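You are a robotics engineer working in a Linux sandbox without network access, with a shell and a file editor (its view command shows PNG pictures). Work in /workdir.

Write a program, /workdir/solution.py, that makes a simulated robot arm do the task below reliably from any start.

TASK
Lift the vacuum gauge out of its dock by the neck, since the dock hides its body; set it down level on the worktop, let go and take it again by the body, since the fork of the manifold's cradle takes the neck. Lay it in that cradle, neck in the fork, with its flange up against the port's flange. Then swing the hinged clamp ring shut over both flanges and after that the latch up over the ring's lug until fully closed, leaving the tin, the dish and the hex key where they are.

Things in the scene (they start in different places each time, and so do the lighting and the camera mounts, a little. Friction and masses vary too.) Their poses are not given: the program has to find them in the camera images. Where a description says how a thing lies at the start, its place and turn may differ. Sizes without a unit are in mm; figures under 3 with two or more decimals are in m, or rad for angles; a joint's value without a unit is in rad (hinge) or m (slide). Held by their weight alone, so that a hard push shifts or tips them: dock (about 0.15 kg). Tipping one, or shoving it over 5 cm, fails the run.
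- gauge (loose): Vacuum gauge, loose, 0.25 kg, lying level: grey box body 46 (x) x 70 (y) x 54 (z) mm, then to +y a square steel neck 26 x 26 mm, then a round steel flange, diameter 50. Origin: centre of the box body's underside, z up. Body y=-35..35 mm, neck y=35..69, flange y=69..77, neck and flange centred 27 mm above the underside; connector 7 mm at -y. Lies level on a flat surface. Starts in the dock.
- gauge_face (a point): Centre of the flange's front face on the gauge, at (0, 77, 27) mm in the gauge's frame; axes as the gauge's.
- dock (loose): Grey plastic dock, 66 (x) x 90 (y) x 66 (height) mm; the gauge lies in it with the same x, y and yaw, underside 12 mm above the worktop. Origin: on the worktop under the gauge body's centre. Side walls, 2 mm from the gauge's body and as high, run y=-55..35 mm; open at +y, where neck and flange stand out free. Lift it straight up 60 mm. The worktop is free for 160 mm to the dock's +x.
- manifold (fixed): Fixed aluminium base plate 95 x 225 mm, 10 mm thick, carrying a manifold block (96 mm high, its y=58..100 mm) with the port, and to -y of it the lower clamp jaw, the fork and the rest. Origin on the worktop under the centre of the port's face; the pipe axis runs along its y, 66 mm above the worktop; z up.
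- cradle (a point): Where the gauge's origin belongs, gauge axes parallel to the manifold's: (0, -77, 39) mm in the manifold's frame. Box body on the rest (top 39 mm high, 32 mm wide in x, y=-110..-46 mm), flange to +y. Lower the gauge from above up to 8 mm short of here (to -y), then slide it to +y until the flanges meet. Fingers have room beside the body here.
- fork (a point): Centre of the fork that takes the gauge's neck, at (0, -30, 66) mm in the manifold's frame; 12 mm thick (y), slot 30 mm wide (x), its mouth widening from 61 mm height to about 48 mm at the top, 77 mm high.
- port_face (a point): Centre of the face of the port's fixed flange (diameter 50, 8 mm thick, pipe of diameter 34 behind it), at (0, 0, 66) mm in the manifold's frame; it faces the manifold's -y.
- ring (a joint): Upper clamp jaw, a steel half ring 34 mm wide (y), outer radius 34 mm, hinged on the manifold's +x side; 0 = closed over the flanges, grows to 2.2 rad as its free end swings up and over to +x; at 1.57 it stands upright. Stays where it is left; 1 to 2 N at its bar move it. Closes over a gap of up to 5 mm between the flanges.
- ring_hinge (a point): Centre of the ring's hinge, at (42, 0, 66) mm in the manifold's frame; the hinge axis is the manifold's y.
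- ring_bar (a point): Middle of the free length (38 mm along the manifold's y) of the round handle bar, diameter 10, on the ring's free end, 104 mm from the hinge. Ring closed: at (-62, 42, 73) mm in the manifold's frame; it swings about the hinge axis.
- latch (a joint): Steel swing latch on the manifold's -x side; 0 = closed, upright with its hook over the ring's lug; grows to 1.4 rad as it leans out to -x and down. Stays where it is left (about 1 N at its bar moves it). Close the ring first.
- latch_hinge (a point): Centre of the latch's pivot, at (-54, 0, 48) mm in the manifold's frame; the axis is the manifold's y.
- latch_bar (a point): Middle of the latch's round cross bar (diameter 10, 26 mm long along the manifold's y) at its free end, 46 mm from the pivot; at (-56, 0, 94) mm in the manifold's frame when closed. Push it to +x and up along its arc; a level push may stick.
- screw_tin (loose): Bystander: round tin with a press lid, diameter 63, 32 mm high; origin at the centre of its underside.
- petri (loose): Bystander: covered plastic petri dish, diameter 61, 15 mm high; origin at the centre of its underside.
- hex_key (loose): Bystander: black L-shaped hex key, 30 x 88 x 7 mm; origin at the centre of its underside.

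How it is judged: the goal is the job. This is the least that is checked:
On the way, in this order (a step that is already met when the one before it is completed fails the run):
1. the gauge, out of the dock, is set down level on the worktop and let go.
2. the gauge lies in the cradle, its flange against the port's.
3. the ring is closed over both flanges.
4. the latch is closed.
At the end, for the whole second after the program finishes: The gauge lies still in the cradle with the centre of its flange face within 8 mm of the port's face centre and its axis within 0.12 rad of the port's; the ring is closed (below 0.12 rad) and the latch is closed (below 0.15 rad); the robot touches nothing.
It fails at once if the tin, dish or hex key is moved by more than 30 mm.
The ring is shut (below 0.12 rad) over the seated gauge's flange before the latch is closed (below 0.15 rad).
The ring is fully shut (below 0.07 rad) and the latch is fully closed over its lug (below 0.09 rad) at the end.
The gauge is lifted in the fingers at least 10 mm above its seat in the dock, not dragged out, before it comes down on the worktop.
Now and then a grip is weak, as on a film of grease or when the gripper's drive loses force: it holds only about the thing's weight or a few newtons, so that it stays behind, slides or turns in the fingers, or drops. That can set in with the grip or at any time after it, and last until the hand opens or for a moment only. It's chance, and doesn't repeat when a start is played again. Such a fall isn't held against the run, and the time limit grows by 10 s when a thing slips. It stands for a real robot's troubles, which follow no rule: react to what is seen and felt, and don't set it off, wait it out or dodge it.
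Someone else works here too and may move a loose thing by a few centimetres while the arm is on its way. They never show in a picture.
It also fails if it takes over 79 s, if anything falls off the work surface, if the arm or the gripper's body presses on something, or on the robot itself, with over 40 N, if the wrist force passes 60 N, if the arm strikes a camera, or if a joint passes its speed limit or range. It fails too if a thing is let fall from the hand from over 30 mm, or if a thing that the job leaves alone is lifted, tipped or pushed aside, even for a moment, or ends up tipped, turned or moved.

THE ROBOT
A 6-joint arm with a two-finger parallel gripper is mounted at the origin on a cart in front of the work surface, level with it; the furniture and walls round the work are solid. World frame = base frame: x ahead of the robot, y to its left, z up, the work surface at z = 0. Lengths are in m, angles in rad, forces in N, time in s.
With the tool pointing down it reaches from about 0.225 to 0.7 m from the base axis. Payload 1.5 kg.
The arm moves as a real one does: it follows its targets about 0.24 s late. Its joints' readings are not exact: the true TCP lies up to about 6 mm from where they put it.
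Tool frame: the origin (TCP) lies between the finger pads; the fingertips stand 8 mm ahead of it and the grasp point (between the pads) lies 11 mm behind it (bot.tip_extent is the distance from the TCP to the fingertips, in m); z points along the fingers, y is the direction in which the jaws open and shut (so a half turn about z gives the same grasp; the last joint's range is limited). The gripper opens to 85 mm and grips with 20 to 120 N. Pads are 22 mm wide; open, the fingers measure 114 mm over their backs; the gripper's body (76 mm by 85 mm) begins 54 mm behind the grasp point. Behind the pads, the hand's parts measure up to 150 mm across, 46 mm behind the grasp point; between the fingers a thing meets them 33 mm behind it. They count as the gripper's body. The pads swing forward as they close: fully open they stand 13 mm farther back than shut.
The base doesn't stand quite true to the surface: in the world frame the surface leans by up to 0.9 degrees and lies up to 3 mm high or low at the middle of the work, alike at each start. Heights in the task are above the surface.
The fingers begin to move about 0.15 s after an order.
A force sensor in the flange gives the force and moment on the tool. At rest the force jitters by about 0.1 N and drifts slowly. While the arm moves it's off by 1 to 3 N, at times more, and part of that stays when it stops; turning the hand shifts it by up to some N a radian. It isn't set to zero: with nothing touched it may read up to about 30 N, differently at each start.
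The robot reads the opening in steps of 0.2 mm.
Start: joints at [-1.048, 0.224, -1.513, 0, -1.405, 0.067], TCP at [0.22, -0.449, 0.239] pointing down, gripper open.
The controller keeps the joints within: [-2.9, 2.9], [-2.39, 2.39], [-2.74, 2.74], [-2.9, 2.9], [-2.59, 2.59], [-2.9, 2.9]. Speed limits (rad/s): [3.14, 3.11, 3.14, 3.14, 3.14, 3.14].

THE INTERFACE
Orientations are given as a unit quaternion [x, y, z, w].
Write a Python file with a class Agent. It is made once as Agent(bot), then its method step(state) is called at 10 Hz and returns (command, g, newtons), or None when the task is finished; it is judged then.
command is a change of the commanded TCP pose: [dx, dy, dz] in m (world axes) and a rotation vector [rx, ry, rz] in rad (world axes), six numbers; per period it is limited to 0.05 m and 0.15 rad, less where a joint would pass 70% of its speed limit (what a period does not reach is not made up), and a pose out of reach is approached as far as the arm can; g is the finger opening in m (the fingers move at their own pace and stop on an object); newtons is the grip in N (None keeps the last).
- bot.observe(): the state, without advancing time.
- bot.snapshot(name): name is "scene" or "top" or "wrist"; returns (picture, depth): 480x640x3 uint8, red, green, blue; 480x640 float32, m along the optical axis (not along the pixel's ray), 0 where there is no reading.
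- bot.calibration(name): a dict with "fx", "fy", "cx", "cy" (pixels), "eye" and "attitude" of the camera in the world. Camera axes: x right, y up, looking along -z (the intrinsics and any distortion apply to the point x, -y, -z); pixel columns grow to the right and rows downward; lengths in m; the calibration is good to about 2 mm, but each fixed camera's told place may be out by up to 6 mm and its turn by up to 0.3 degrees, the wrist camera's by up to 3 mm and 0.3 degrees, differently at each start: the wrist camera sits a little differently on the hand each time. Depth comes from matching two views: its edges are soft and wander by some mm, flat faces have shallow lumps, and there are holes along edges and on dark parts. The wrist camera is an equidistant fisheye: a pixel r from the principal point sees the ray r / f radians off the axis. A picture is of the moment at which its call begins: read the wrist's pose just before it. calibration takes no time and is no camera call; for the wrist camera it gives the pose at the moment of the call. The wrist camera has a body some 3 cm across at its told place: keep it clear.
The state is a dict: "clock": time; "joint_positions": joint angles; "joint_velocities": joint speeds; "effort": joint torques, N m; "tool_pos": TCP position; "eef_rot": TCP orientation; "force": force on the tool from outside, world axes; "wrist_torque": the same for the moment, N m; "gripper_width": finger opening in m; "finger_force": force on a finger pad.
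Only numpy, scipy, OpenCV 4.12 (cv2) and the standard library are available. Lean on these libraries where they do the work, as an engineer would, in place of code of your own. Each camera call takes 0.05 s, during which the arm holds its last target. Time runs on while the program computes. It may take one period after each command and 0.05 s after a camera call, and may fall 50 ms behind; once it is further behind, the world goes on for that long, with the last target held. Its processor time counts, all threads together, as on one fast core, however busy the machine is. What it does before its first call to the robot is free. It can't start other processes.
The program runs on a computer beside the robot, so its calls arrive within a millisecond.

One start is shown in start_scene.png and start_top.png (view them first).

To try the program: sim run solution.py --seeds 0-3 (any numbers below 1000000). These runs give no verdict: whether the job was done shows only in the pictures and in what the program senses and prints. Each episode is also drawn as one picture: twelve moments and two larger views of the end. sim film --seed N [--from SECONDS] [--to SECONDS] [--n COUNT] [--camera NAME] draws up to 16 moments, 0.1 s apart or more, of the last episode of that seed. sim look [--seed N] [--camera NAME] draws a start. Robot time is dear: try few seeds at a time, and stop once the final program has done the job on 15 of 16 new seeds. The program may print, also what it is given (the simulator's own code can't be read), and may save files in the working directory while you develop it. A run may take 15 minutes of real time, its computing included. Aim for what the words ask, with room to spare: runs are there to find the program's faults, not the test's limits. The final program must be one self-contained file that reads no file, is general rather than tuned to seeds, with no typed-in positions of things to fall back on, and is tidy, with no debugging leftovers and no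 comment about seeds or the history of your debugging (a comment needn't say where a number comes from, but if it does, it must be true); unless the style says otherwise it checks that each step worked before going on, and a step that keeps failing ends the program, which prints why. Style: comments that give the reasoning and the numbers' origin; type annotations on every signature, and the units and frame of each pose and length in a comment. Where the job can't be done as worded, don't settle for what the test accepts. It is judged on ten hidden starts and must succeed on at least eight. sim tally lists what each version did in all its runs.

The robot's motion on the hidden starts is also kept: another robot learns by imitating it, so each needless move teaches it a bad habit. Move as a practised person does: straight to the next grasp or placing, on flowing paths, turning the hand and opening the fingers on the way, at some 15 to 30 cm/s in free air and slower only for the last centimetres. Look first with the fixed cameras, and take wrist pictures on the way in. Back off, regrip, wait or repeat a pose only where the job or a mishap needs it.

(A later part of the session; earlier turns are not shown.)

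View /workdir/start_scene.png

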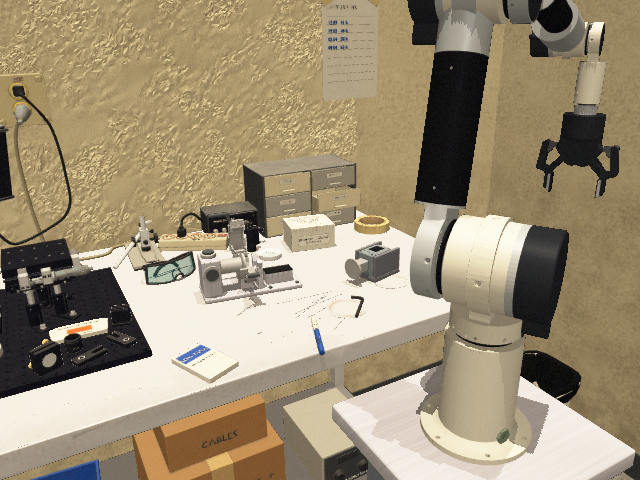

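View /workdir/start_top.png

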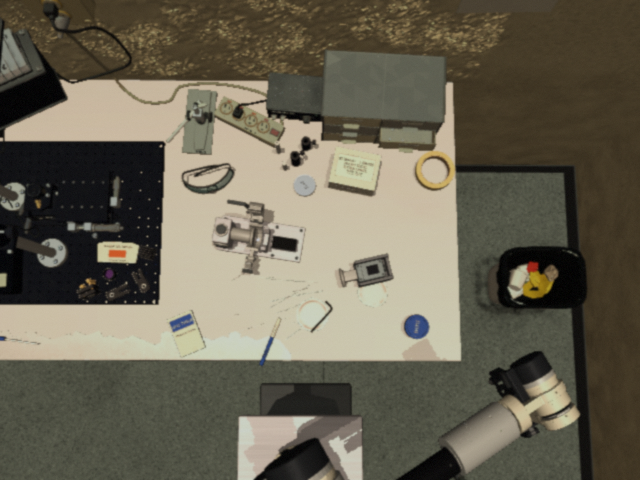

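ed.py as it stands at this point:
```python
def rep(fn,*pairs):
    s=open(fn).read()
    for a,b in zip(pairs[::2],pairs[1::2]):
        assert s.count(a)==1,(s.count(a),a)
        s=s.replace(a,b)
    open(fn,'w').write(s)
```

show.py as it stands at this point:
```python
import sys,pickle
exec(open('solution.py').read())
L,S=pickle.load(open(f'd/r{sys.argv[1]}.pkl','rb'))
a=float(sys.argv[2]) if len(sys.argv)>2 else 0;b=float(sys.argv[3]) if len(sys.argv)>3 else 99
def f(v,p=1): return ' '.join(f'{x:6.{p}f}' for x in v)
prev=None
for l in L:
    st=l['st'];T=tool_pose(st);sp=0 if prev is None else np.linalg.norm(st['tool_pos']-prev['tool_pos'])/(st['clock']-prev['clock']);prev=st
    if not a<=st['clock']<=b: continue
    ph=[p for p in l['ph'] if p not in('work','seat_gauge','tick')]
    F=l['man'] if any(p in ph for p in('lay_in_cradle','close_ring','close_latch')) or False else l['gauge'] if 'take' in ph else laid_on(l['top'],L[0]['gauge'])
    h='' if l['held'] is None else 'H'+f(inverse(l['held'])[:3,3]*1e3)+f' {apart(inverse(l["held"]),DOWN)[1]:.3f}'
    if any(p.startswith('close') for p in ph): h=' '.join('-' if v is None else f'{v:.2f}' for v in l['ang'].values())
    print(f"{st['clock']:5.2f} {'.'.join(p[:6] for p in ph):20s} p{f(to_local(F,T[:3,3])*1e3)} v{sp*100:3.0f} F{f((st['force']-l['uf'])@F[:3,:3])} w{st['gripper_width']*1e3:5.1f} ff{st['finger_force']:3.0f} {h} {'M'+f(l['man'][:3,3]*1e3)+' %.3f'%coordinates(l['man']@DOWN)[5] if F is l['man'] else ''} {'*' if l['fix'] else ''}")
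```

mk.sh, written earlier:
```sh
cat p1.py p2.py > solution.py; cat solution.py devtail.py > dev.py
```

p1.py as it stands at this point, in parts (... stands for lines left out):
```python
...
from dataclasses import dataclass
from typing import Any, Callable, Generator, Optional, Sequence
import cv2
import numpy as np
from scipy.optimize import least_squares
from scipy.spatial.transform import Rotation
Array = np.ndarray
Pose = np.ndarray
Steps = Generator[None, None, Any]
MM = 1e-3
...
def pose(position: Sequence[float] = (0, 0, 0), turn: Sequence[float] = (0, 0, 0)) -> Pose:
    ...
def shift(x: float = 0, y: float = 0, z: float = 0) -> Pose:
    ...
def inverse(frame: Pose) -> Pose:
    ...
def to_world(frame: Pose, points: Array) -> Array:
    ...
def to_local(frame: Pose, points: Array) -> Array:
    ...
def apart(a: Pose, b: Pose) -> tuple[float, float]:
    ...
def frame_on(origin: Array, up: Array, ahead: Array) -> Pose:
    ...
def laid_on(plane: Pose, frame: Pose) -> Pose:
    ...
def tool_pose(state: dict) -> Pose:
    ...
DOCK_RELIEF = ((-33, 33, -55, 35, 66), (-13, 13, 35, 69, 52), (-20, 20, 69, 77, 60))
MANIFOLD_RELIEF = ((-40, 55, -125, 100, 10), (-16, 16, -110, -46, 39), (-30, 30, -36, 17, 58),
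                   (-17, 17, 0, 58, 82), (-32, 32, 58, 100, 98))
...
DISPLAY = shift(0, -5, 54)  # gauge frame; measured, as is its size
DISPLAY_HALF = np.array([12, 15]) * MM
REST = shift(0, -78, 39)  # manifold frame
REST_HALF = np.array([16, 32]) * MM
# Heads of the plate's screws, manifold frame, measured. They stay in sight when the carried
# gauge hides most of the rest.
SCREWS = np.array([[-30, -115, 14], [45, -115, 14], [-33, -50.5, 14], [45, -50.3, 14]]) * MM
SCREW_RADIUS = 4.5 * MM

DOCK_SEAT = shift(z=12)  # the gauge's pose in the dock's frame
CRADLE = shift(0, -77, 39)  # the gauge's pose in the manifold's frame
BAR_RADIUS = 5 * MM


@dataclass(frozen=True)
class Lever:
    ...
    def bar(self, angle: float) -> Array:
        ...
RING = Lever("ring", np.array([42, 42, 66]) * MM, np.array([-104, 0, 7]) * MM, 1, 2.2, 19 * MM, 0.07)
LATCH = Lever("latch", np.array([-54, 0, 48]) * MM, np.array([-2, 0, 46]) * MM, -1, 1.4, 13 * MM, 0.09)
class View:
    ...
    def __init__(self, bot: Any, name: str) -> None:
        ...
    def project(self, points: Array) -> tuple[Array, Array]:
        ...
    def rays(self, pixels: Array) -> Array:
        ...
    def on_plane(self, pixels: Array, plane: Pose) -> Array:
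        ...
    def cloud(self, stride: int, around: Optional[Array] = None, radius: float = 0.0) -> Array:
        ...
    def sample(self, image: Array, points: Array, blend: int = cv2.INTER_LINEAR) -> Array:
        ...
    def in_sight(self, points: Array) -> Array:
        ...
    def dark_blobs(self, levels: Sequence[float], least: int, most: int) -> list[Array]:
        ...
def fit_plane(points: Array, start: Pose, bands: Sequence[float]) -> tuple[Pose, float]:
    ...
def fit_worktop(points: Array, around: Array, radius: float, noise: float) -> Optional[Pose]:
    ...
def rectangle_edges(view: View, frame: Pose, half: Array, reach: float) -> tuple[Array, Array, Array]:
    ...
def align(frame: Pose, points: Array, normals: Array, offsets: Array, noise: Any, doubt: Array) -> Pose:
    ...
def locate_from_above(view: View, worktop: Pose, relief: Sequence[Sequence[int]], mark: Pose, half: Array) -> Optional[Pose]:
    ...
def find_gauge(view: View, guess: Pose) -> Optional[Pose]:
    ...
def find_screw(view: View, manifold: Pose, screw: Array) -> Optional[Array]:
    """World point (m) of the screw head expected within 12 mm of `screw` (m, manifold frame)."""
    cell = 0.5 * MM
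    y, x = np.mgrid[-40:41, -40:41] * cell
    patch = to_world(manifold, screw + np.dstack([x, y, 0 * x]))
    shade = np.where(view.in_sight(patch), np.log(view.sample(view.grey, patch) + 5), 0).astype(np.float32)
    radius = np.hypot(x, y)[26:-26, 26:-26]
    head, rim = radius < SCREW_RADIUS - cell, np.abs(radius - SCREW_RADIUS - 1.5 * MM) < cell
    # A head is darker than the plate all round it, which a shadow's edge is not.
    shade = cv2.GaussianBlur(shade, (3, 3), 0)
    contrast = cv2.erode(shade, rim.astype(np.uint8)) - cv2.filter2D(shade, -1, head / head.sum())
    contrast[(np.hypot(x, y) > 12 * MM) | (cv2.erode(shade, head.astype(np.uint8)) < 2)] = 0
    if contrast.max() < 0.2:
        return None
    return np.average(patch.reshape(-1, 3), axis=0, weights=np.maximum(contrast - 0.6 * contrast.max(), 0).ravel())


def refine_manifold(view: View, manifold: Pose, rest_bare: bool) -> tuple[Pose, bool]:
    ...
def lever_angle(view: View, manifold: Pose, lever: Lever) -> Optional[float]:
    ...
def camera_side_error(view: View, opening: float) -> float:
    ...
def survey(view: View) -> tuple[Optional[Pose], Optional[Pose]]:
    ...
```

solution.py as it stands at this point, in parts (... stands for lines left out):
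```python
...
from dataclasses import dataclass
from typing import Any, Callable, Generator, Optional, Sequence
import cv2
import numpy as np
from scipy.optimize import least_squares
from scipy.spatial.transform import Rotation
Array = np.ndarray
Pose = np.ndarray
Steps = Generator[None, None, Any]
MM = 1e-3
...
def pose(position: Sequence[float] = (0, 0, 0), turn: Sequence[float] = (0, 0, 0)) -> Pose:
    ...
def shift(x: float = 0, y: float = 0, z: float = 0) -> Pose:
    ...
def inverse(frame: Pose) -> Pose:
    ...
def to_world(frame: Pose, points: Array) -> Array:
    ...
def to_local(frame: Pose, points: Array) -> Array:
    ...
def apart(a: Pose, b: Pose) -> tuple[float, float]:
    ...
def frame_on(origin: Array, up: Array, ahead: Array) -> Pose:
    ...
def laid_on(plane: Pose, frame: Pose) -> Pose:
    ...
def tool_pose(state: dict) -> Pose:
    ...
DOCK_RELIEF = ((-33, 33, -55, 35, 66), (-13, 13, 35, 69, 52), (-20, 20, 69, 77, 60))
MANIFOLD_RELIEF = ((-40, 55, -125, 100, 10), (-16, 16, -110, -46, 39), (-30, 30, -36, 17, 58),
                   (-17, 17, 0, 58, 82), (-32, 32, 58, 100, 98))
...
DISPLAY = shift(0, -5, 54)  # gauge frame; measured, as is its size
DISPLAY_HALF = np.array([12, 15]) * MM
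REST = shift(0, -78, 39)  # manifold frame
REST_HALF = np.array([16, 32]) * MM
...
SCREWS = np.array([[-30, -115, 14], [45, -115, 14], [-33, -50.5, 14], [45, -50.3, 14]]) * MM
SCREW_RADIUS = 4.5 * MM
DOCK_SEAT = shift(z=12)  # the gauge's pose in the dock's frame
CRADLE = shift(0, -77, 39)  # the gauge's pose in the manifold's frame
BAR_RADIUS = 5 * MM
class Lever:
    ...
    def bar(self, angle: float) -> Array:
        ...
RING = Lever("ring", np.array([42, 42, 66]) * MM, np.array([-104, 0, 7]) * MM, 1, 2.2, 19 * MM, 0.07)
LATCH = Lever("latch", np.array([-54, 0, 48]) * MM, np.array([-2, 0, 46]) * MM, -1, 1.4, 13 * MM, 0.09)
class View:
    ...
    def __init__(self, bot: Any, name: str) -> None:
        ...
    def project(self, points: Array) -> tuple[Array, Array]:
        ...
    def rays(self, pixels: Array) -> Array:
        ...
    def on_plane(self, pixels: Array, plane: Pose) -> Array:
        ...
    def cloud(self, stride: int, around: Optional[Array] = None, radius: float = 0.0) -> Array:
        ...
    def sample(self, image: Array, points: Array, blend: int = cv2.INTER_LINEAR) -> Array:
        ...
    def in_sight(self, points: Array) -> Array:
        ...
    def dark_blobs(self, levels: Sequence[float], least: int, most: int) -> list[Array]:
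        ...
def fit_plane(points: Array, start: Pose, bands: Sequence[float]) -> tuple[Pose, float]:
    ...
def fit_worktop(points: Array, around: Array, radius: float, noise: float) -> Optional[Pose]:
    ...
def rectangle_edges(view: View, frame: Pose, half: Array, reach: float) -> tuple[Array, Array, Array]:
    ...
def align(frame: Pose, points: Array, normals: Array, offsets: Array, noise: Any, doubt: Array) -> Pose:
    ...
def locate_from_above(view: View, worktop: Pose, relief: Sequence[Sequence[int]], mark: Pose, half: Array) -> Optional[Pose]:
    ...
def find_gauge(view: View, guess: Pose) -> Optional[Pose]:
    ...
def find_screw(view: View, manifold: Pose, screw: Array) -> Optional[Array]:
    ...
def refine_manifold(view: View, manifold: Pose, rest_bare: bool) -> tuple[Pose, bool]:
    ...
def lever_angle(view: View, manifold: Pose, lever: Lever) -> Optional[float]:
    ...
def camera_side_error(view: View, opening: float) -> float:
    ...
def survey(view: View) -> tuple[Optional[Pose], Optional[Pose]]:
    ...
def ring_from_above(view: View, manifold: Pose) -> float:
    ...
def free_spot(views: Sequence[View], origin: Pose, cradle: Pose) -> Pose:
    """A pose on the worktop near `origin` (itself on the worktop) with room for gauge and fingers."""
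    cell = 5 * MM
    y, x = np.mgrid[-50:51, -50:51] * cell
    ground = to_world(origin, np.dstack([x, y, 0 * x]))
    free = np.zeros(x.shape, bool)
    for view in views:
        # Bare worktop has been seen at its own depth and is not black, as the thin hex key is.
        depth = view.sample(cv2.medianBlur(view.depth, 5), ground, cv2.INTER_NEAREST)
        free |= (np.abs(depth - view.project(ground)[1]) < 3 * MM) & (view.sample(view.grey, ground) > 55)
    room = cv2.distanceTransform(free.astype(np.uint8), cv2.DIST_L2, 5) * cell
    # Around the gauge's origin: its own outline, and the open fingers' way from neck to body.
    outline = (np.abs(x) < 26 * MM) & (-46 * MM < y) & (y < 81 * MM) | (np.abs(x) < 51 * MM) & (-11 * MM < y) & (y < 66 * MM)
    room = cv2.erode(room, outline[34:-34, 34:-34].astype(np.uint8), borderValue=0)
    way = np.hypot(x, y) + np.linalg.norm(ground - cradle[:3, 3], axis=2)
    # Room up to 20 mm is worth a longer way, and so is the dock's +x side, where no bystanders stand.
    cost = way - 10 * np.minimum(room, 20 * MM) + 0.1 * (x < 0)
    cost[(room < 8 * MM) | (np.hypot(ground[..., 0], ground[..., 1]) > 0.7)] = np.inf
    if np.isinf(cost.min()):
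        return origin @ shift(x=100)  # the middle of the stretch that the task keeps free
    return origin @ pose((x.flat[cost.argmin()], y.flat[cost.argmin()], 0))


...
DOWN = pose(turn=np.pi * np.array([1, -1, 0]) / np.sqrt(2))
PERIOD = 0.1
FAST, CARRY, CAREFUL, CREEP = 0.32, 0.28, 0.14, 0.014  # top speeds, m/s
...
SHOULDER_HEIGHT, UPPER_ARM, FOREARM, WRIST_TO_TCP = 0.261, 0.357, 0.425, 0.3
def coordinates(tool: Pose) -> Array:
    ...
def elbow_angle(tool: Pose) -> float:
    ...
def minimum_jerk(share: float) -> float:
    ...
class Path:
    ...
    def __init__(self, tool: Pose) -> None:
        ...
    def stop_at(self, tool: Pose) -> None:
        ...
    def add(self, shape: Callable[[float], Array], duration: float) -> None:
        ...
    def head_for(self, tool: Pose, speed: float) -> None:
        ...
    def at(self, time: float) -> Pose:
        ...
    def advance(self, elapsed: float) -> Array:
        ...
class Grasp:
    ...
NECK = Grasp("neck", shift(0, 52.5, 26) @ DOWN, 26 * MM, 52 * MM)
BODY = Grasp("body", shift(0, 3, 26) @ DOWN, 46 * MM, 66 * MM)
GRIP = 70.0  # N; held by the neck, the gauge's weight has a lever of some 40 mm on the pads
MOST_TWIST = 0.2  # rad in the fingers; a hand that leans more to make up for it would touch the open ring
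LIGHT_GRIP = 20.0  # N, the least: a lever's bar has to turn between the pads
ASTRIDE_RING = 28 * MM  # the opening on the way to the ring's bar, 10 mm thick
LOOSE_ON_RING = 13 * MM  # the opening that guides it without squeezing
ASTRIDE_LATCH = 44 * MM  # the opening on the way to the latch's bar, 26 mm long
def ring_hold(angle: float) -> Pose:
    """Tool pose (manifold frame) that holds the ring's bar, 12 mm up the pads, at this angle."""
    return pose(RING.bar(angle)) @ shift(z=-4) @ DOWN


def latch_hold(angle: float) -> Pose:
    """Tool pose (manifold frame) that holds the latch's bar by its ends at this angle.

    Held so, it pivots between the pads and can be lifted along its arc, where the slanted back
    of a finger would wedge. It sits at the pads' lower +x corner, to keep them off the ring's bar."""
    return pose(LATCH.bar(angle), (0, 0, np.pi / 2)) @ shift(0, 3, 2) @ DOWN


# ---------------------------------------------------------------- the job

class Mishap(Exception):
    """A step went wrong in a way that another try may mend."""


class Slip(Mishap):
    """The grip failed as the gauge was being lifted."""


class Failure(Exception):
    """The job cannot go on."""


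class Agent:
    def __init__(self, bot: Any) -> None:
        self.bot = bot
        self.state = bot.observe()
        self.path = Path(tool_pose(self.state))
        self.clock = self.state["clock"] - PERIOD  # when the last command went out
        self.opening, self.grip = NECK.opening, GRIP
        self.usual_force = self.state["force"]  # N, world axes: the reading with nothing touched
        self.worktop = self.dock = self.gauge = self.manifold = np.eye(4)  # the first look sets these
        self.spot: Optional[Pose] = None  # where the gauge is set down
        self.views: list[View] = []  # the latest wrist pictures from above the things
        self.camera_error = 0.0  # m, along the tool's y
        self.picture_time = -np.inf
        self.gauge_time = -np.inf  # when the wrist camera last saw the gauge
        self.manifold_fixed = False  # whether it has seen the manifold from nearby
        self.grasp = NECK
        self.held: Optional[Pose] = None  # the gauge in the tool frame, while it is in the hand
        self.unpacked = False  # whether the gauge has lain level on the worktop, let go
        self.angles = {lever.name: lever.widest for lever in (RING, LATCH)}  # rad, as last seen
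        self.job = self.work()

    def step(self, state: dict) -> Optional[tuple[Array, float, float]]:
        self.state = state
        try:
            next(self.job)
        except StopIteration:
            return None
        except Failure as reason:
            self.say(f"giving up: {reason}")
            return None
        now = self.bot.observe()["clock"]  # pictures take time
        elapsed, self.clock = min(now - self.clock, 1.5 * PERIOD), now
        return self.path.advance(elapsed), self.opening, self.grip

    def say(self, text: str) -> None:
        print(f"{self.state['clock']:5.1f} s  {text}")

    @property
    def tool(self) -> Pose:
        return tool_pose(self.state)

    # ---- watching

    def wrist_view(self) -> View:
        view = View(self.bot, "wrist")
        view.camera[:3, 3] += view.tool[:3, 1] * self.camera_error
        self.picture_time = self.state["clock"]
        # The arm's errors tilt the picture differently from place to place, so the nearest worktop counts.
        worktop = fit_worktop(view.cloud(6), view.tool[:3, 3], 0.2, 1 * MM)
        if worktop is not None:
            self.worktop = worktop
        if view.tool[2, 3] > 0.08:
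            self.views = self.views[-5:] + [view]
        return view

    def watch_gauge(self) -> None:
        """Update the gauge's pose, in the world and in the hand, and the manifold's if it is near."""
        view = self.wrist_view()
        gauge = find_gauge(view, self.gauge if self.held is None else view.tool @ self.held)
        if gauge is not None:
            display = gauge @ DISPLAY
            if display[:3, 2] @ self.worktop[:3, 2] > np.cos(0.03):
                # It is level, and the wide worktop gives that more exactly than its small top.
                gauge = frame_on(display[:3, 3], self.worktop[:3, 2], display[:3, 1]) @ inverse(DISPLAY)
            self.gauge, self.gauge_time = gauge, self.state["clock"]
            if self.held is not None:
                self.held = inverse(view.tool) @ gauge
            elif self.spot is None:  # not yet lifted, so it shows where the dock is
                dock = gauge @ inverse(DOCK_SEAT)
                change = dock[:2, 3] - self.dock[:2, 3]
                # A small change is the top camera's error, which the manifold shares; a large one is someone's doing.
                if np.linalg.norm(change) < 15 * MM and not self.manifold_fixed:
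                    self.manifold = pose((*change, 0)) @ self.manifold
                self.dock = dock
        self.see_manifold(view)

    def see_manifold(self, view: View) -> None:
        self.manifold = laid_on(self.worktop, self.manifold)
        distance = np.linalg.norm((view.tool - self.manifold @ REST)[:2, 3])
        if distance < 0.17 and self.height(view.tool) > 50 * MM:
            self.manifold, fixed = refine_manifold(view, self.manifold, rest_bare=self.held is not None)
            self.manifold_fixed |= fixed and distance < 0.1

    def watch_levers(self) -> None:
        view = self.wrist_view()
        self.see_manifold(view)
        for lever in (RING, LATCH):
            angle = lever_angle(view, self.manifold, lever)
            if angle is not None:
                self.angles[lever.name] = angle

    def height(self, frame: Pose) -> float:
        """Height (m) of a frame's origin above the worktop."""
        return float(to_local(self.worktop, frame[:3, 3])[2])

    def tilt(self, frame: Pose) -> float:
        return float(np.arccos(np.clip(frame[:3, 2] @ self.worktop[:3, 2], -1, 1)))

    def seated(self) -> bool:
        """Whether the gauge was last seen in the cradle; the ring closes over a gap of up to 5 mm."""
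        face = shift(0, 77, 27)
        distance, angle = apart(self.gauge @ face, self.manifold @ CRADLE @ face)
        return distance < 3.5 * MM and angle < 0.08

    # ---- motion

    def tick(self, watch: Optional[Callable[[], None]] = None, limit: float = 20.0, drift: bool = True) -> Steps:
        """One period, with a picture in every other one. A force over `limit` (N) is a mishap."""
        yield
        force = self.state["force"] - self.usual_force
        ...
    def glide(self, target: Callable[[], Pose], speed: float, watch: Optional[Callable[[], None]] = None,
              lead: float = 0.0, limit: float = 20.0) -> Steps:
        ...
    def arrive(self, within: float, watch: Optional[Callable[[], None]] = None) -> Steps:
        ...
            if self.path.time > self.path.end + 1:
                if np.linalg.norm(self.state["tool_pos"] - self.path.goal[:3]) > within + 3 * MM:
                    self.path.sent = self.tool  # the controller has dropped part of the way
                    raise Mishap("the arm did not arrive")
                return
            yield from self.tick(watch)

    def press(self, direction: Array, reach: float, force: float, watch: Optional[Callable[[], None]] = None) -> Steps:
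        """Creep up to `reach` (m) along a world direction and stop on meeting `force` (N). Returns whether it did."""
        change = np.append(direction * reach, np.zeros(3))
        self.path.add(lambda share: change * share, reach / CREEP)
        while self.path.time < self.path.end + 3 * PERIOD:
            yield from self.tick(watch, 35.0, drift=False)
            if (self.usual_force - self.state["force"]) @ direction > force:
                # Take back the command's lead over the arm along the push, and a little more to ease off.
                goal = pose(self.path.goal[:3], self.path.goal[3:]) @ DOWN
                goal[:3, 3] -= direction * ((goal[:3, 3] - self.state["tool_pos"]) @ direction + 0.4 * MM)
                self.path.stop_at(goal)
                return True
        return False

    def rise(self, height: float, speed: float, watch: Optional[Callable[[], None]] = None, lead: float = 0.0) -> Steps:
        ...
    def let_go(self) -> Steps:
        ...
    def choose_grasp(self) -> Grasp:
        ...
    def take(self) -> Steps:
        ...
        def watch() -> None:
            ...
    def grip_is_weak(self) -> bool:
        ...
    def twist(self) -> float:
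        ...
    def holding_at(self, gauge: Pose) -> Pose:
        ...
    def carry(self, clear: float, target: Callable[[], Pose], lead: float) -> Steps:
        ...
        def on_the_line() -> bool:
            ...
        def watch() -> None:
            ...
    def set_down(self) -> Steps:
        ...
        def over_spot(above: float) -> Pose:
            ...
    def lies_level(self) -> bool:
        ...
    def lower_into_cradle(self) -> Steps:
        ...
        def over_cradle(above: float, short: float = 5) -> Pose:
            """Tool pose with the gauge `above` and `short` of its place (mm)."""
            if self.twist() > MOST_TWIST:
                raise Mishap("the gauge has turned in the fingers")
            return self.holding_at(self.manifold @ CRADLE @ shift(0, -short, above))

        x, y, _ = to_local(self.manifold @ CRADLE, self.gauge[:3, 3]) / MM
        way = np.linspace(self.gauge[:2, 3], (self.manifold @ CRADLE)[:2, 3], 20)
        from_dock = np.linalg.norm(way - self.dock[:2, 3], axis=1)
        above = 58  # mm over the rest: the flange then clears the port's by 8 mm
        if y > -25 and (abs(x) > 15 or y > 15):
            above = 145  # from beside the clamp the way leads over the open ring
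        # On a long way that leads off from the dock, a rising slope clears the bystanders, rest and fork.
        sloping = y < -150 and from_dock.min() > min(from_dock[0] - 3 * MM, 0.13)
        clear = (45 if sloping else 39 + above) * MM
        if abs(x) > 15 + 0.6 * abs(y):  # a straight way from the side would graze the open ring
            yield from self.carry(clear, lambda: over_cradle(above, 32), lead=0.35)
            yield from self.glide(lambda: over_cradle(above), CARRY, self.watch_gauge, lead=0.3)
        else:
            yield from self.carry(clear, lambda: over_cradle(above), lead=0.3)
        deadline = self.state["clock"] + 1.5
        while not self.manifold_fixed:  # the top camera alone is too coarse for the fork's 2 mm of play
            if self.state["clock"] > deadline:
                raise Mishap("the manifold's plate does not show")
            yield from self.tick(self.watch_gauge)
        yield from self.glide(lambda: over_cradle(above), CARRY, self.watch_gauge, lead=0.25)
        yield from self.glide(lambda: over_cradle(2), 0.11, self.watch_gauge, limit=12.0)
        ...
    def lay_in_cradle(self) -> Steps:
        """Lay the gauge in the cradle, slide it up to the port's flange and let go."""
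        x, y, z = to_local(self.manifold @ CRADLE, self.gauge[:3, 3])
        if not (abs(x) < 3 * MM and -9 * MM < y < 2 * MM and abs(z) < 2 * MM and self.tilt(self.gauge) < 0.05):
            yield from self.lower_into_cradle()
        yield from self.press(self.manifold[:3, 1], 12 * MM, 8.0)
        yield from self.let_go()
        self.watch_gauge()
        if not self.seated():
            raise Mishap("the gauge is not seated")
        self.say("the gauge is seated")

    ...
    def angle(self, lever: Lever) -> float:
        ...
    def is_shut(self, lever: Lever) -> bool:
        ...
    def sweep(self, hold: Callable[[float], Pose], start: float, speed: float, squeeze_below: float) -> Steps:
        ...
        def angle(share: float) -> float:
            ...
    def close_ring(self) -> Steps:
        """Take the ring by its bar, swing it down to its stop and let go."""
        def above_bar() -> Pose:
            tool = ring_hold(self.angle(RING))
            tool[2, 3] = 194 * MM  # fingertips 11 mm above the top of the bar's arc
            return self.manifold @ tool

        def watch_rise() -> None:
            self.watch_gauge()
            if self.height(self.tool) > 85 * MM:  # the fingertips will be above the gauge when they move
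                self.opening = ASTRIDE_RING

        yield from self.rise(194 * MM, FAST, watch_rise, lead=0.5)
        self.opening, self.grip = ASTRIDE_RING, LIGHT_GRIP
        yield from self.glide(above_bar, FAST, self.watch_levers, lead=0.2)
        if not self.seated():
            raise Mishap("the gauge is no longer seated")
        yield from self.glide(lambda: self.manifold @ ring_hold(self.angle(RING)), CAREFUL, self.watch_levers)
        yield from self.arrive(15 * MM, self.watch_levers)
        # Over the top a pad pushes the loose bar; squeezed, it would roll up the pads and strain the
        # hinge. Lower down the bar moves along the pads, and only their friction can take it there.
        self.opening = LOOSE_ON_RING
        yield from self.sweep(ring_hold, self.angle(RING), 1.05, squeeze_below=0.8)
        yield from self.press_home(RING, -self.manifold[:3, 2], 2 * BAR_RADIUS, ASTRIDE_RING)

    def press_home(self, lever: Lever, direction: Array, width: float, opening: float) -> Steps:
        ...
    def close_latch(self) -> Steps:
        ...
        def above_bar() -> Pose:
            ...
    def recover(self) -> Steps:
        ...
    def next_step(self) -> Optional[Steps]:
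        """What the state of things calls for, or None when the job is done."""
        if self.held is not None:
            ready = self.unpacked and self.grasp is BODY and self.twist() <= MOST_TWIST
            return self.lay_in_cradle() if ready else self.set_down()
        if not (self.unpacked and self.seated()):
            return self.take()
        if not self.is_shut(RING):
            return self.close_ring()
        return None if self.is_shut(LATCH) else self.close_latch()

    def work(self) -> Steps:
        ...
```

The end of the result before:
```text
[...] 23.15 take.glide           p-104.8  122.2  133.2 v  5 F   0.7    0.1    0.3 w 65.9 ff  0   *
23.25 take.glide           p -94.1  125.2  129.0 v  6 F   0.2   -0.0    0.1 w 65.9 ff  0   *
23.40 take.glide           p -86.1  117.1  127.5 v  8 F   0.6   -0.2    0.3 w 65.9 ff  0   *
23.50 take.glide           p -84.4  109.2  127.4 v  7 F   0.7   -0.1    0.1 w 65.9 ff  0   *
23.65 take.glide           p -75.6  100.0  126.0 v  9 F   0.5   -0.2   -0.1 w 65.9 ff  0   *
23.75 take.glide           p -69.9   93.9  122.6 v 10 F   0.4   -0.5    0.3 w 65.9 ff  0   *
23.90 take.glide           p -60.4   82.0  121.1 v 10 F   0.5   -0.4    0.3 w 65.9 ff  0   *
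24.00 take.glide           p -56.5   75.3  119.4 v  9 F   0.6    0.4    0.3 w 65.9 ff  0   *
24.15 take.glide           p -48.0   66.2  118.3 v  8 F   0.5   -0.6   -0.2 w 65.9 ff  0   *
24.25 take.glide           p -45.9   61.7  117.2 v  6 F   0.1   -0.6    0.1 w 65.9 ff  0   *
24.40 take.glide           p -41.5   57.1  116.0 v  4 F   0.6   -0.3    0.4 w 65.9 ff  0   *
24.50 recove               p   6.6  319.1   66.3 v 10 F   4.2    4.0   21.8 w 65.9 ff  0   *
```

```bash
cd /workdir; python3 - <<'E'
from ed import rep
s=open('p2.py').read()
a=s.index("    def seated(self)");b=s.index("    # ---- motion")
s=s[:a]+s[b:]
s=s.replace("self.seated()","self.seated")
open('p2.py','w').write(s)
rep('p2.py','''                self.dock = dock
        self.see_manifold(view)
''','''                self.dock = dock
        self.see_manifold(view)
        if gauge is not None:
            # The ring closes over a gap of 5 mm. Ask for 3 mm, but don't go back on it for the scatter of later pictures.
            distance, angle = apart(gauge @ GAUGE_FACE, self.manifold @ CRADLE @ GAUGE_FACE)
            self.seated = self.held is None and angle < 0.08 and distance < (5.5 if self.seated else 3) * MM
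''','''        self.angles = {''','''        self.seated = False  # whether it was last seen in the cradle, let go
        self.angles = {''',
'''            return self.take()
''','''            if self.angle(RING) < 1.3:
                raise Failure("the gauge is not seated and the ring is in the way")
            return self.take()
''',
"force: float, watch: Optional[Callable[[], None]] = None) -> Steps:","force: float) -> Steps:","self.tick(watch, 35.0, drift=False)","self.tick(limit=35.0, drift=False)",
"@ direction + 0.4 * MM)","@ direction + 1.2 * MM)",
'''that holds the ring's bar, 12 mm up the pads, at this angle."""
    return pose(RING.bar(angle)) @ shift(z=-4) @ DOWN''','''that holds the ring's bar at this angle.

    The bar is 12 mm up the pads, and rolls some 8 mm higher once it is squeezed (measured)."""
    return pose(RING.bar(angle)) @ shift(z=np.interp(angle, (0, 0.8), (-10, -4))) @ DOWN''',
'''does not show")
            yield from self.tick(self.watch_gauge)
''','''does not show")
            yield from self.tick()
            self.watch_gauge()
''',"(change) < 15 * MM","(change) < 14 * MM")
rep('p1.py',"DOCK_SEAT = ","GAUGE_FACE = shift(0, 77, 27)  # gauge frame\nDOCK_SEAT = ","within 12 mm of `screw`","within 16 mm of `screw`","np.mgrid[-40:41, -40:41]","np.mgrid[-48:49, -48:49]","[26:-26, 26:-26]","[34:-34, 34:-34]","> 12 * MM) |","> 16 * MM) |")
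E
sh mk.sh; sim run dev.py --seeds 1; python3 show.py 7 15 30
```

```text
seed 1: ran (30.1 s, 0.05 s of it while the program computed)
  peaks (forces smoothed over 0.04 s; joint_speed as a share of its limit): {'wrist_N': 28.74, 'joint_speed': 0.38}
  printed:
    log 7
      3.3 s  holding the gauge by the neck
      6.0 s  the gauge lies on the worktop
      7.2 s  holding the gauge by the body
     12.1 s  the gauge is not seated
     13.2 s  holding the gauge by the body
     14.2 s  the gauge is not seated
     15.3 s  holding the gauge by the body
     16.3 s  the gauge is not seated
     17.6 s  holding the gauge by the body
     18.3 s  the gauge is not seated
     25.1 s  the ring is shut
     28.6 s  the latch is shut
    {'ring': -5.551115123125783e-17, 'latch': -0.01000000000000005}
seed 1 drawn, picture: /workdir/pics/film_22_1.png
1 run
15.05 take                 p  -0.2    4.1   27.1 v  0 F  -0.1    0.2   -0.0 w 65.9 ff  0   *
15.15 take                 p  -0.3    3.5   27.1 v  1 F  -0.2   -0.7   -0.2 w 60.2 ff  0   *
15.25 take                 p  -0.3    3.1   27.2 v  0 F   1.1    1.9   20.8 w 45.6 ff 27   *
15.35 lay_in.press         p   1.4  -75.4   67.1 v  0 F   0.2    0.3    0.5 w 45.1 ff 74 H  -0.2    3.1   27.4 0.003 M 588.4  109.7    2.6 0.238 *
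15.50 lay_in.press         p   1.4  -75.5   67.0 v  0 F  -0.8    1.0    7.0 w 45.1 ff 75 H  -0.2    3.1   27.4 0.003 M 588.4  109.7    2.6 0.238 *
15.60 lay_in.press         p   1.4  -75.5   67.0 v  0 F  -0.8    1.0    7.1 w 45.1 ff 75 H  -0.2    3.1   27.4 0.003 M 588.4  109.7    2.6 0.238 *
15.70 lay_in.press         p   1.4  -75.5   67.0 v  0 F  -0.8    0.8    7.0 w 45.1 ff 75 H  -0.2    3.1   27.4 0.003 M 588.4  109.7    2.6 0.238 *
15.80 lay_in.press         p   1.4  -75.5   67.0 v  0 F  -0.1    0.2    6.3 w 45.1 ff 75 H  -0.2    3.1   27.4 0.003 M 588.4  109.7    2.6 0.238 *
15.90 lay_in.press         p   1.4  -75.4   67.0 v  0 F  -1.4   -2.2    6.6 w 45.1 ff 75 H  -0.2    3.1   27.4 0.003 M 588.4  109.7    2.6 0.238 *
16.00 lay_in.press         p   1.5  -74.9   67.0 v  1 F  -2.8   -6.0    5.9 w 45.1 ff 75 H  -0.2    3.1   27.4 0.003 M 588.4  109.7    2.6 0.238 *
16.10 lay_in.let_go        p   1.5  -74.9   67.1 v  0 F  -3.5   -8.8    3.9 w 45.1 ff 75  M 588.4  109.7    2.6 0.238 *
16.20 lay_in.let_go        p   1.6  -74.9   67.1 v  0 F  -4.3   -9.7    2.6 w 45.1 ff 75  M 588.4  109.7    2.6 0.238 *
16.30 recove               p  62.0  394.8   67.2 v  0 F   0.0    0.0    0.0 w 51.0 ff  0   *
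16.45 recove               p  61.9  394.9   67.0 v  0 F  -0.1   -0.7   -0.5 w 65.9 ff  0   *
16.55 recove               p  61.9  394.8   67.0 v  0 F  -0.3   -0.3   -0.2 w 65.9 ff  0   *
16.65 recove               p  61.9  394.8   67.0 v  0 F   0.1   -0.1    0.0 w 65.9 ff  0   *
16.75 take.glide           p  -0.1    4.0   27.4 v  0 F   0.0    0.0    0.0 w 65.9 ff  0   *
16.90 take.glide           p  -0.1    4.0   27.4 v  0 F   0.2   -0.1   -0.2 w 65.9 ff  0   *
17.00 take.glide           p  -0.1    4.0   27.4 v  0 F   0.0    0.0    0.0 w 65.9 ff  0   *
17.15 take                 p  -0.1    3.9   27.3 v  0 F   0.3    0.2    0.0 w 65.9 ff  0   *
17.25 take                 p  -0.5    3.2   26.7 v  1 F   0.0    0.0   -0.4 w 65.9 ff  0   *
17.35 take                 p  -0.7    2.7   26.2 v  1 F   0.0   -0.1   -0.9 w 60.2 ff  0   *
17.45 take                 p  -0.7    2.4   26.3 v  0 F  -3.7    2.2   22.1 w 45.6 ff 27   *
17.55 lay_in.press         p   1.4  -75.9   66.1 v  1 F  -0.5   -0.3   -1.0 w 45.1 ff 74 H  -0.2    2.4   26.4 0.004 M 588.4  109.6    2.5 0.239 *
17.70 lay_in.press         p   1.4  -75.9   66.1 v  0 F  -0.3   -0.6    0.9 w 45.1 ff 74 H  -0.2    2.4   26.4 0.004 M 588.4  109.6    2.5 0.239 *
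17.80 lay_in.press         p   1.4  -75.9   66.1 v  0 F  -0.8   -0.8    1.3 w 45.1 ff 74 H  -0.2    2.4   26.4 0.004 M 588.4  109.6    2.5 0.239 *
17.90 lay_in.press         p   1.4  -75.8   66.1 v  0 F  -0.6   -0.8    1.8 w 45.1 ff 74 H  -0.2    2.4   26.4 0.004 M 588.4  109.6    2.5 0.239 *
18.00 lay_in.press         p   1.4  -75.6   66.1 v  0 F  -2.5   -1.5    3.3 w 45.1 ff 74 H  -0.2    2.4   26.4 0.004 M 588.4  109.6    2.5 0.239 *
18.10 lay_in.let_go        p   1.5  -75.5   66.1 v  0 F  -2.9  -12.3    1.4 w 45.1 ff 74  M 588.4  109.6    2.5 0.239 *
18.20 lay_in.let_go        p   1.5  -75.5   66.1 v  0 F  -4.1  -13.2    0.7 w 45.1 ff 74  M 588.4  109.6    2.5 0.239 *
18.30 recove               p  62.1  394.8   66.1 v  1 F   0.0    0.0    0.0 w 51.0 ff  0   *
18.45 recove               p  62.0  394.9   66.0 v  0 F  -0.6   -0.2   -0.4 w 65.9 ff  0   *
18.55 recove               p  62.0  394.9   66.0 v  0 F  -0.1   -0.3   -0.3 w 65.9 ff  0   *
18.65 recove               p  62.0  394.9   66.0 v  0 F   0.0   -0.1   -0.1 w 65.9 ff  0   *
18.75 close_.rise.glide    p   1.8  -74.4   66.0 v  0 F   0.0    0.0    0.0 w 65.9 ff  0 1.73 1.40 M 588.2  109.7    2.5 0.240 *
18.90 close_.rise.glide    p   1.8  -74.4   66.0 v  0 F   0.0   -0.0    0.0 w 65.9 ff  0 1.73 1.40 M 588.2  109.7    2.5 0.240 *
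19.00 close_.rise.glide    p   1.6  -74.3   66.0 v  0 F  -0.2    0.1   -0.3 w 65.9 ff  0 1.73 1.40 M 588.4  109.7    2.6 0.239 *
19.15 close_.glide         p   1.2  -74.3   73.9 v  5 F  -0.1   -0.2   -0.8 w 65.9 ff  0 1.73 1.40 M 588.4  109.7    2.6 0.239 *
19.25 close_.glide         p   1.2  -74.6   88.7 v 15 F   0.5   -0.0    0.3 w 65.9 ff  0 1.73 1.40 M 588.4  109.9    2.5 0.239 *
19.40 close_.glide         p   3.2  -74.8  120.9 v 22 F   0.0   -0.6    0.1 w 53.0 ff  0 1.73 1.40 M 588.4  109.9    2.5 0.239 *
19.50 close_.glide         p   5.5  -71.2  142.6 v 22 F  -0.4    0.5    0.3 w 37.8 ff  0 1.73 1.40 M 588.3  110.1    2.4 0.238 *
19.65 close_.glide         p  15.3  -55.9  173.0 v 24 F  -0.5   -0.1    0.2 w 28.0 ff  0 1.73 1.40 M 588.3  110.1    2.4 0.238 *
19.75 close_.glide         p  24.0  -39.8  188.7 v 24 F  -0.2   -0.5    0.5 w 28.0 ff  0 1.73 0.86 M 589.1  110.7    2.1 0.237 *
19.90 close_.glide         p  41.1   -8.8  197.4 v 24 F   0.4    0.9   -0.2 w 28.0 ff  0 1.73 0.86 M 589.1  110.7    2.1 0.237 *
20.00 close_.glide         p  49.4    8.7  199.3 v 20 F   0.1    0.3   -0.1 w 28.0 ff  0 1.75 0.86 M 589.8  111.7    1.6 0.233 *
20.15 close_.glide         p  60.2   28.8  198.3 v 15 F   0.0    0.3    0.4 w 28.0 ff  0 1.75 0.86 M 589.8  111.7    1.6 0.233 *
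20.25 close_.glide         p  61.9   35.0  191.6 v  9 F   0.5    0.1    0.0 w 28.0 ff  0 1.75 0.85 M 589.9  111.9    1.4 0.233 *
20.40 close_.arrive        p  66.4   39.2  178.3 v 10 F  -0.2   -0.2   -0.5 w 28.0 ff  0 1.75 0.85 M 589.9  111.9    1.4 0.233 *
20.50 close_.sweep         p  67.6   40.3  172.3 v  6 F   0.1   -0.0   -0.1 w 28.0 ff  0 1.75 0.86 M 589.8  111.9    1.3 0.233 *
20.65 close_.sweep         p  67.4   41.0  166.9 v  4 F  -0.1   -0.5    0.1 w 28.0 ff  0 1.75 0.86 M 589.8  111.9    1.3 0.233 *
20.75 close_.sweep         p  66.3   41.5  164.0 v  3 F  -0.1   -0.3    0.5 w 22.1 ff  0 1.75 0.86 M 589.8  111.8    1.3 0.233 *
20.90 close_.sweep         p  60.8   41.6  161.2 v  4 F   0.6   -1.4   -1.1 w 13.0 ff  0 1.75 0.86 M 589.8  111.8    1.3 0.233 *
21.00 close_.sweep         p  54.5   41.5  163.1 v  7 F   1.3    0.3   -0.3 w 13.0 ff  0 1.75 0.86 M 589.7  112.0    1.4 0.231 *
21.15 close_.sweep         p  40.1   41.6  164.6 v 10 F   1.3   -0.1   -0.1 w 13.0 ff  0 1.75 0.86 M 589.7  112.0    1.4 0.231 *
21.25 close_.sweep         p  28.5   41.3  162.9 v 12 F   0.7   -0.3    0.0 w 13.0 ff  0 1.75 0.85 M 589.6  112.2    1.6 0.230 *
21.40 close_.sweep         p   6.8   41.3  157.4 v 15 F  -0.1   -0.5    1.0 w 13.0 ff  0 1.75 0.85 M 589.6  112.2    1.6 0.230 *
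21.50 close_.sweep         p  -6.4   41.6  150.4 v 15 F   0.2   -0.0    0.5 w 13.0 ff  0 1.75 0.85 M 589.7  112.0    2.0 0.231 *
21.65 close_.sweep         p -26.6   41.6  135.4 v 17 F   1.2    0.4    3.6 w  9.1 ff 26 1.75 0.85 M 589.7  112.0    2.0 0.231 *
21.75 close_.sweep         p -37.1   41.7  123.8 v 15 F  -3.8   -0.1    7.3 w  9.1 ff 27 1.75 0.85 M 589.6  112.0    2.3 0.231 *
21.90 close_.sweep         p -50.6   41.6  103.2 v 16 F  -4.5   -0.1    4.9 w  9.1 ff 27 1.75 0.85 M 589.6  112.0    2.3 0.231 *
22.00 close_.sweep         p -55.4   41.6   92.1 v 12 F  -3.9   -0.1    3.8 w  9.1 ff 28 1.75 0.85 M 589.6  112.0    2.5 0.231 *
22.15 close_.press_.press  p -59.3   41.6   79.4 v  9 F  -5.0    0.0    3.7 w  9.1 ff 28 1.75 0.85 M 589.6  112.0    2.5 0.231 *
22.25 close_.press_.press  p -60.8   41.5   72.5 v  7 F  -4.2   -0.1    3.6 w  9.1 ff 28 1.75 0.85 M 589.6  112.0    2.5 0.231 *
22.35 close_.press_.press  p -61.6   41.5   67.8 v  5 F  -5.2    0.1    3.8 w  9.1 ff 28 1.75 0.85 M 589.6  112.0    2.5 0.231 *
22.45 close_.press_.press  p -62.0   41.5   64.7 v  3 F  -5.2    0.1    3.1 w  9.1 ff 28 1.75 0.85 M 589.6  112.0    2.5 0.231 *
22.55 close_.press_.press  p -62.3   41.4   62.5 v  2 F  -5.5    0.2    3.3 w  9.1 ff 28 1.75 0.85 M 589.6  112.0    2.5 0.231 *
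22.65 close_.press_.press  p -62.4   41.4   60.8 v  2 F  -6.1    0.1    3.4 w  9.1 ff 29 1.75 0.85 M 589.6  112.0    2.5 0.231 *
22.75 close_.press_.press  p -62.5   41.4   59.3 v  1 F  -6.6    0.6    8.3 w  9.1 ff 29 1.75 0.85 M 589.6  112.0    2.5 0.231 *
22.85 close_.press_        p -62.5   41.4   58.8 v  1 F  -9.4    1.4   15.8 w  9.1 ff 30 0.00 0.85 M 589.6  112.0    2.5 0.231 *
22.95 close_.rise.glide    p -62.5   41.5   58.4 v  0 F -11.1    2.4   21.8 w  9.1 ff 31 0.00 0.85 M 589.6  112.0    2.5 0.231 *
23.05 close_.rise.glide    p -61.5   41.5   58.2 v  1 F   0.6    0.3    0.3 w 15.0 ff  0 0.00 0.86 M 589.6  112.0    2.6 0.231 *
23.20 close_.glide         p -61.6   41.5   58.1 v  0 F   0.2   -0.0   -0.1 w 28.0 ff  0 0.00 0.86 M 589.6  112.0    2.6 0.231 *
23.30 close_.glide         p -65.5   41.1   61.7 v  5 F  -0.5   -0.1   -0.4 w 28.0 ff  0 0.00 0.85 M 589.6  112.0    2.5 0.231 *
23.45 close_.glide         p -63.3   41.2   82.1 v 14 F  -0.2    0.2    0.3 w 41.3 ff  0 0.00 0.85 M 589.6  112.0    2.5 0.231 *
23.55 close_.glide         p -62.3   41.1   95.8 v 14 F  -0.1   -0.2    0.1 w 44.0 ff  0 -0.00 0.85 M 589.6  112.0    2.6 0.231 *
23.70 close_.glide         p -62.4   41.0  109.8 v  9 F   0.3    0.0   -0.2 w 44.0 ff  0 -0.00 0.85 M 589.6  112.0    2.6 0.231 *
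23.80 close_.glide         p -63.4   41.0  113.7 v  4 F   0.2   -0.4   -0.0 w 44.0 ff  0 -0.00 0.86 M 589.6  112.0    2.6 0.231 *
23.95 close_.glide         p -63.1   39.7  117.9 v  3 F   0.5    0.8   -0.0 w 44.0 ff  0 -0.00 0.86 M 589.6  112.0    2.6 0.231 *
24.05 close_.glide         p -63.5   37.8  119.6 v  3 F   0.3    0.2   -0.0 w 44.0 ff  0 -0.00 0.86 M 589.6  112.0    2.5 0.231 *
24.20 close_.glide         p -67.3   33.6  119.8 v  4 F   0.5    0.1    0.4 w 44.0 ff  0 -0.00 0.86 M 589.6  112.0    2.5 0.231 *
24.30 close_.glide         p -69.3   30.6  119.7 v  4 F   0.9    0.0    0.0 w 44.0 ff  0 -0.00 0.86 M 589.2  112.2    2.6 0.230 *
24.45 close_.glide         p -73.2   26.2  119.8 v  4 F   0.6    0.5    0.1 w 44.0 ff  0 -0.00 0.86 M 589.2  112.2    2.6 0.230 *
24.55 close_.glide         p -75.6   23.4  119.7 v  4 F   0.6    0.6   -0.5 w 44.0 ff  0 -0.00 0.86 M 589.0  112.2    2.6 0.230 *
24.70 close_.glide         p -79.1   18.9  119.8 v  4 F   0.6    1.8   -0.1 w 44.0 ff  0 -0.00 0.86 M 589.0  112.2    2.6 0.230 *
24.80 close_.glide         p -80.8   16.3  119.8 v  4 F   0.5    0.9   -0.3 w 44.0 ff  0 -0.00 0.86 M 588.6  111.8    2.6 0.230 *
24.95 close_.glide         p -84.1   12.0  119.8 v  4 F   0.4    1.1   -0.2 w 44.0 ff  0 -0.00 0.86 M 588.6  111.8    2.6 0.230 *
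25.05 close_.glide         p -85.0    9.8  119.8 v  3 F  -0.1    0.7    0.3 w 44.0 ff  0 -0.00 0.85 M 587.8  111.1    2.7 0.230 *
25.20 close_.glide         p -87.7    6.4  119.8 v  3 F   0.2    0.7    0.3 w 44.0 ff  0 -0.00 0.85 M 587.8  111.1    2.7 0.230 *
25.30 close_.glide         p -88.5    4.9  118.1 v  2 F   0.1    0.6    0.1 w 44.0 ff  0 -0.00 0.85 M 587.8  111.1    2.8 0.230 *
25.45 close_.glide         p -88.7    3.4  112.3 v  4 F  -0.2    0.2    0.3 w 44.0 ff  0 -0.00 0.85 M 587.8  111.1    2.8 0.230 *
25.55 close_.arrive        p -89.4    2.2  101.9 v 11 F   0.1   -0.1   -0.7 w 44.0 ff  0 -0.00 0.85 M 587.8  111.0    2.8 0.230 *
25.70 close_.arrive        p -92.3    0.6   86.7 v 10 F   0.3    0.2   -0.2 w 44.0 ff  0 -0.00 0.85 M 587.8  111.0    2.8 0.230 *
25.80 close_               p -93.0    0.0   82.8 v  4 F  -0.3    0.3    0.2 w 44.0 ff  0 -0.00 0.85 M 588.1  111.1    2.7 0.230 *
25.95 close_.sweep         p -92.9   -0.3   80.8 v  1 F   0.1    0.3    0.4 w 44.0 ff  0 -0.00 0.85 M 588.1  111.1    2.7 0.230 *
26.05 close_.sweep         p -92.8   -0.4   80.2 v  1 F   0.2   -0.3   -0.0 w 38.1 ff  0 -0.00 0.85 M 588.1  111.1    2.8 0.230 *
26.20 close_.sweep         p -93.1   -1.3   80.0 v  1 F  -8.5   -2.0    6.9 w 25.1 ff 26 -0.00 0.85 M 588.1  111.1    2.8 0.230 *
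26.30 close_.sweep         p -93.7   -1.3   79.7 v  0 F  -5.2   -2.6    5.1 w 25.1 ff 26 -0.00 0.85 M 588.3  111.1    2.8 0.230 *
26.45 close_.sweep         p -92.1   -1.3   81.6 v  2 F  -8.8   -2.5    3.6 w 25.1 ff 26 -0.00 0.85 M 588.3  111.1    2.8 0.230 *
26.55 close_.sweep         p -89.6   -1.3   84.1 v  3 F -13.5   -3.3    6.1 w 25.1 ff 26 -0.00 0.85 M 588.3  111.1    2.7 0.230 *
26.70 close_.sweep         p -82.8   -1.3   89.0 v  6 F -18.7   -3.0   18.4 w 25.1 ff 27 -0.00 0.85 M 588.3  111.1    2.7 0.230 *
26.80 close_.sweep         p -76.5   -1.4   92.2 v  7 F -16.7   -2.7   22.9 w 25.1 ff 28 -0.00 0.85 M 588.3  111.1    2.7 0.230 *
26.95 close_.press_.press  p -66.9   -1.4   95.1 v  7 F  -9.3   -2.4   19.8 w 25.1 ff 28 -0.00 0.85 M 588.3  111.1    2.7 0.230 *
27.05 close_.press_.press  p -63.9   -1.4   95.6 v  3 F  -8.0   -2.4   19.1 w 25.1 ff 28 -0.00 0.85 M 588.3  111.1    2.7 0.230 *
27.15 close_.press_.press  p -61.9   -1.4   95.8 v  2 F  -7.1   -3.5   17.6 w 25.1 ff 28 -0.00 0.85 M 588.3  111.1    2.7 0.230 *
27.25 close_.press_.press  p -60.1   -1.4   95.9 v  2 F  -6.4   -3.0   17.2 w 25.1 ff 28 -0.00 0.85 M 588.3  111.1    2.7 0.230 *
27.35 close_.press_.press  p -58.5   -1.4   96.0 v  2 F  -5.8   -3.1   16.9 w 25.1 ff 28 -0.00 0.85 M 588.3  111.1    2.7 0.230 *
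27.45 close_.press_.press  p -57.4   -1.4   96.0 v  1 F  -8.0   -2.5   18.0 w 25.1 ff 28 -0.00 0.85 M 588.3  111.1    2.7 0.230 *
27.55 close_.press_        p -57.1   -1.4   96.0 v  0 F -12.2   -2.6   21.6 w 25.1 ff 28 -0.00 0.00 M 588.3  111.1    2.7 0.230 *
27.65 close_               p -57.0   -1.4   95.9 v  0 F -15.4   -2.2   24.4 w 25.1 ff 29 -0.00 0.00 M 588.3  111.1    2.7 0.230 *
27.75 close_.rise.glide    p -56.0   -1.3   95.7 v  1 F   0.5    0.3    1.4 w 31.0 ff  0 -0.00 0.00 M 588.3  111.1    2.7 0.230 *
27.85 close_.rise.glide    p -55.9   -1.1   94.6 v  1 F  -0.1    0.1    0.1 w 43.7 ff  0 -0.00 0.00 M 587.7  110.9    2.6 0.232 *
28.00 close_.rise.glide    p -57.6   -1.0   95.1 v  1 F  -0.2   -0.3   -0.4 w 44.0 ff  0 -0.00 0.00 M 587.7  110.9    2.6 0.232 *
28.10 close_.rise.glide    p -59.0   -1.2  100.3 v  5 F   0.6    0.2   -0.2 w 44.0 ff  0 -0.00 0.00 M 588.4  111.1    2.5 0.227 *
28.25 close_.rise.glide    p -59.8   -1.2  118.3 v 12 F  -0.3   -0.3    0.1 w 44.0 ff  0 -0.00 0.00 M 588.4  111.1    2.5 0.227 *
28.35 close_.arrive        p -58.3   -1.4  131.5 v 13 F   0.2   -0.2    0.0 w 44.0 ff  0 -0.00 -0.00 M 588.1  111.3    2.6 0.228 *
28.50 close_.arrive        p -57.7   -1.4  144.6 v  9 F   0.1    0.1    0.3 w 44.0 ff  0 -0.00 -0.00 M 588.1  111.3    2.6 0.228 *
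28.60                      p -22.4  440.4  147.8 v  3 F  -0.2   -0.2   -0.1 w 44.0 ff  0   *
```

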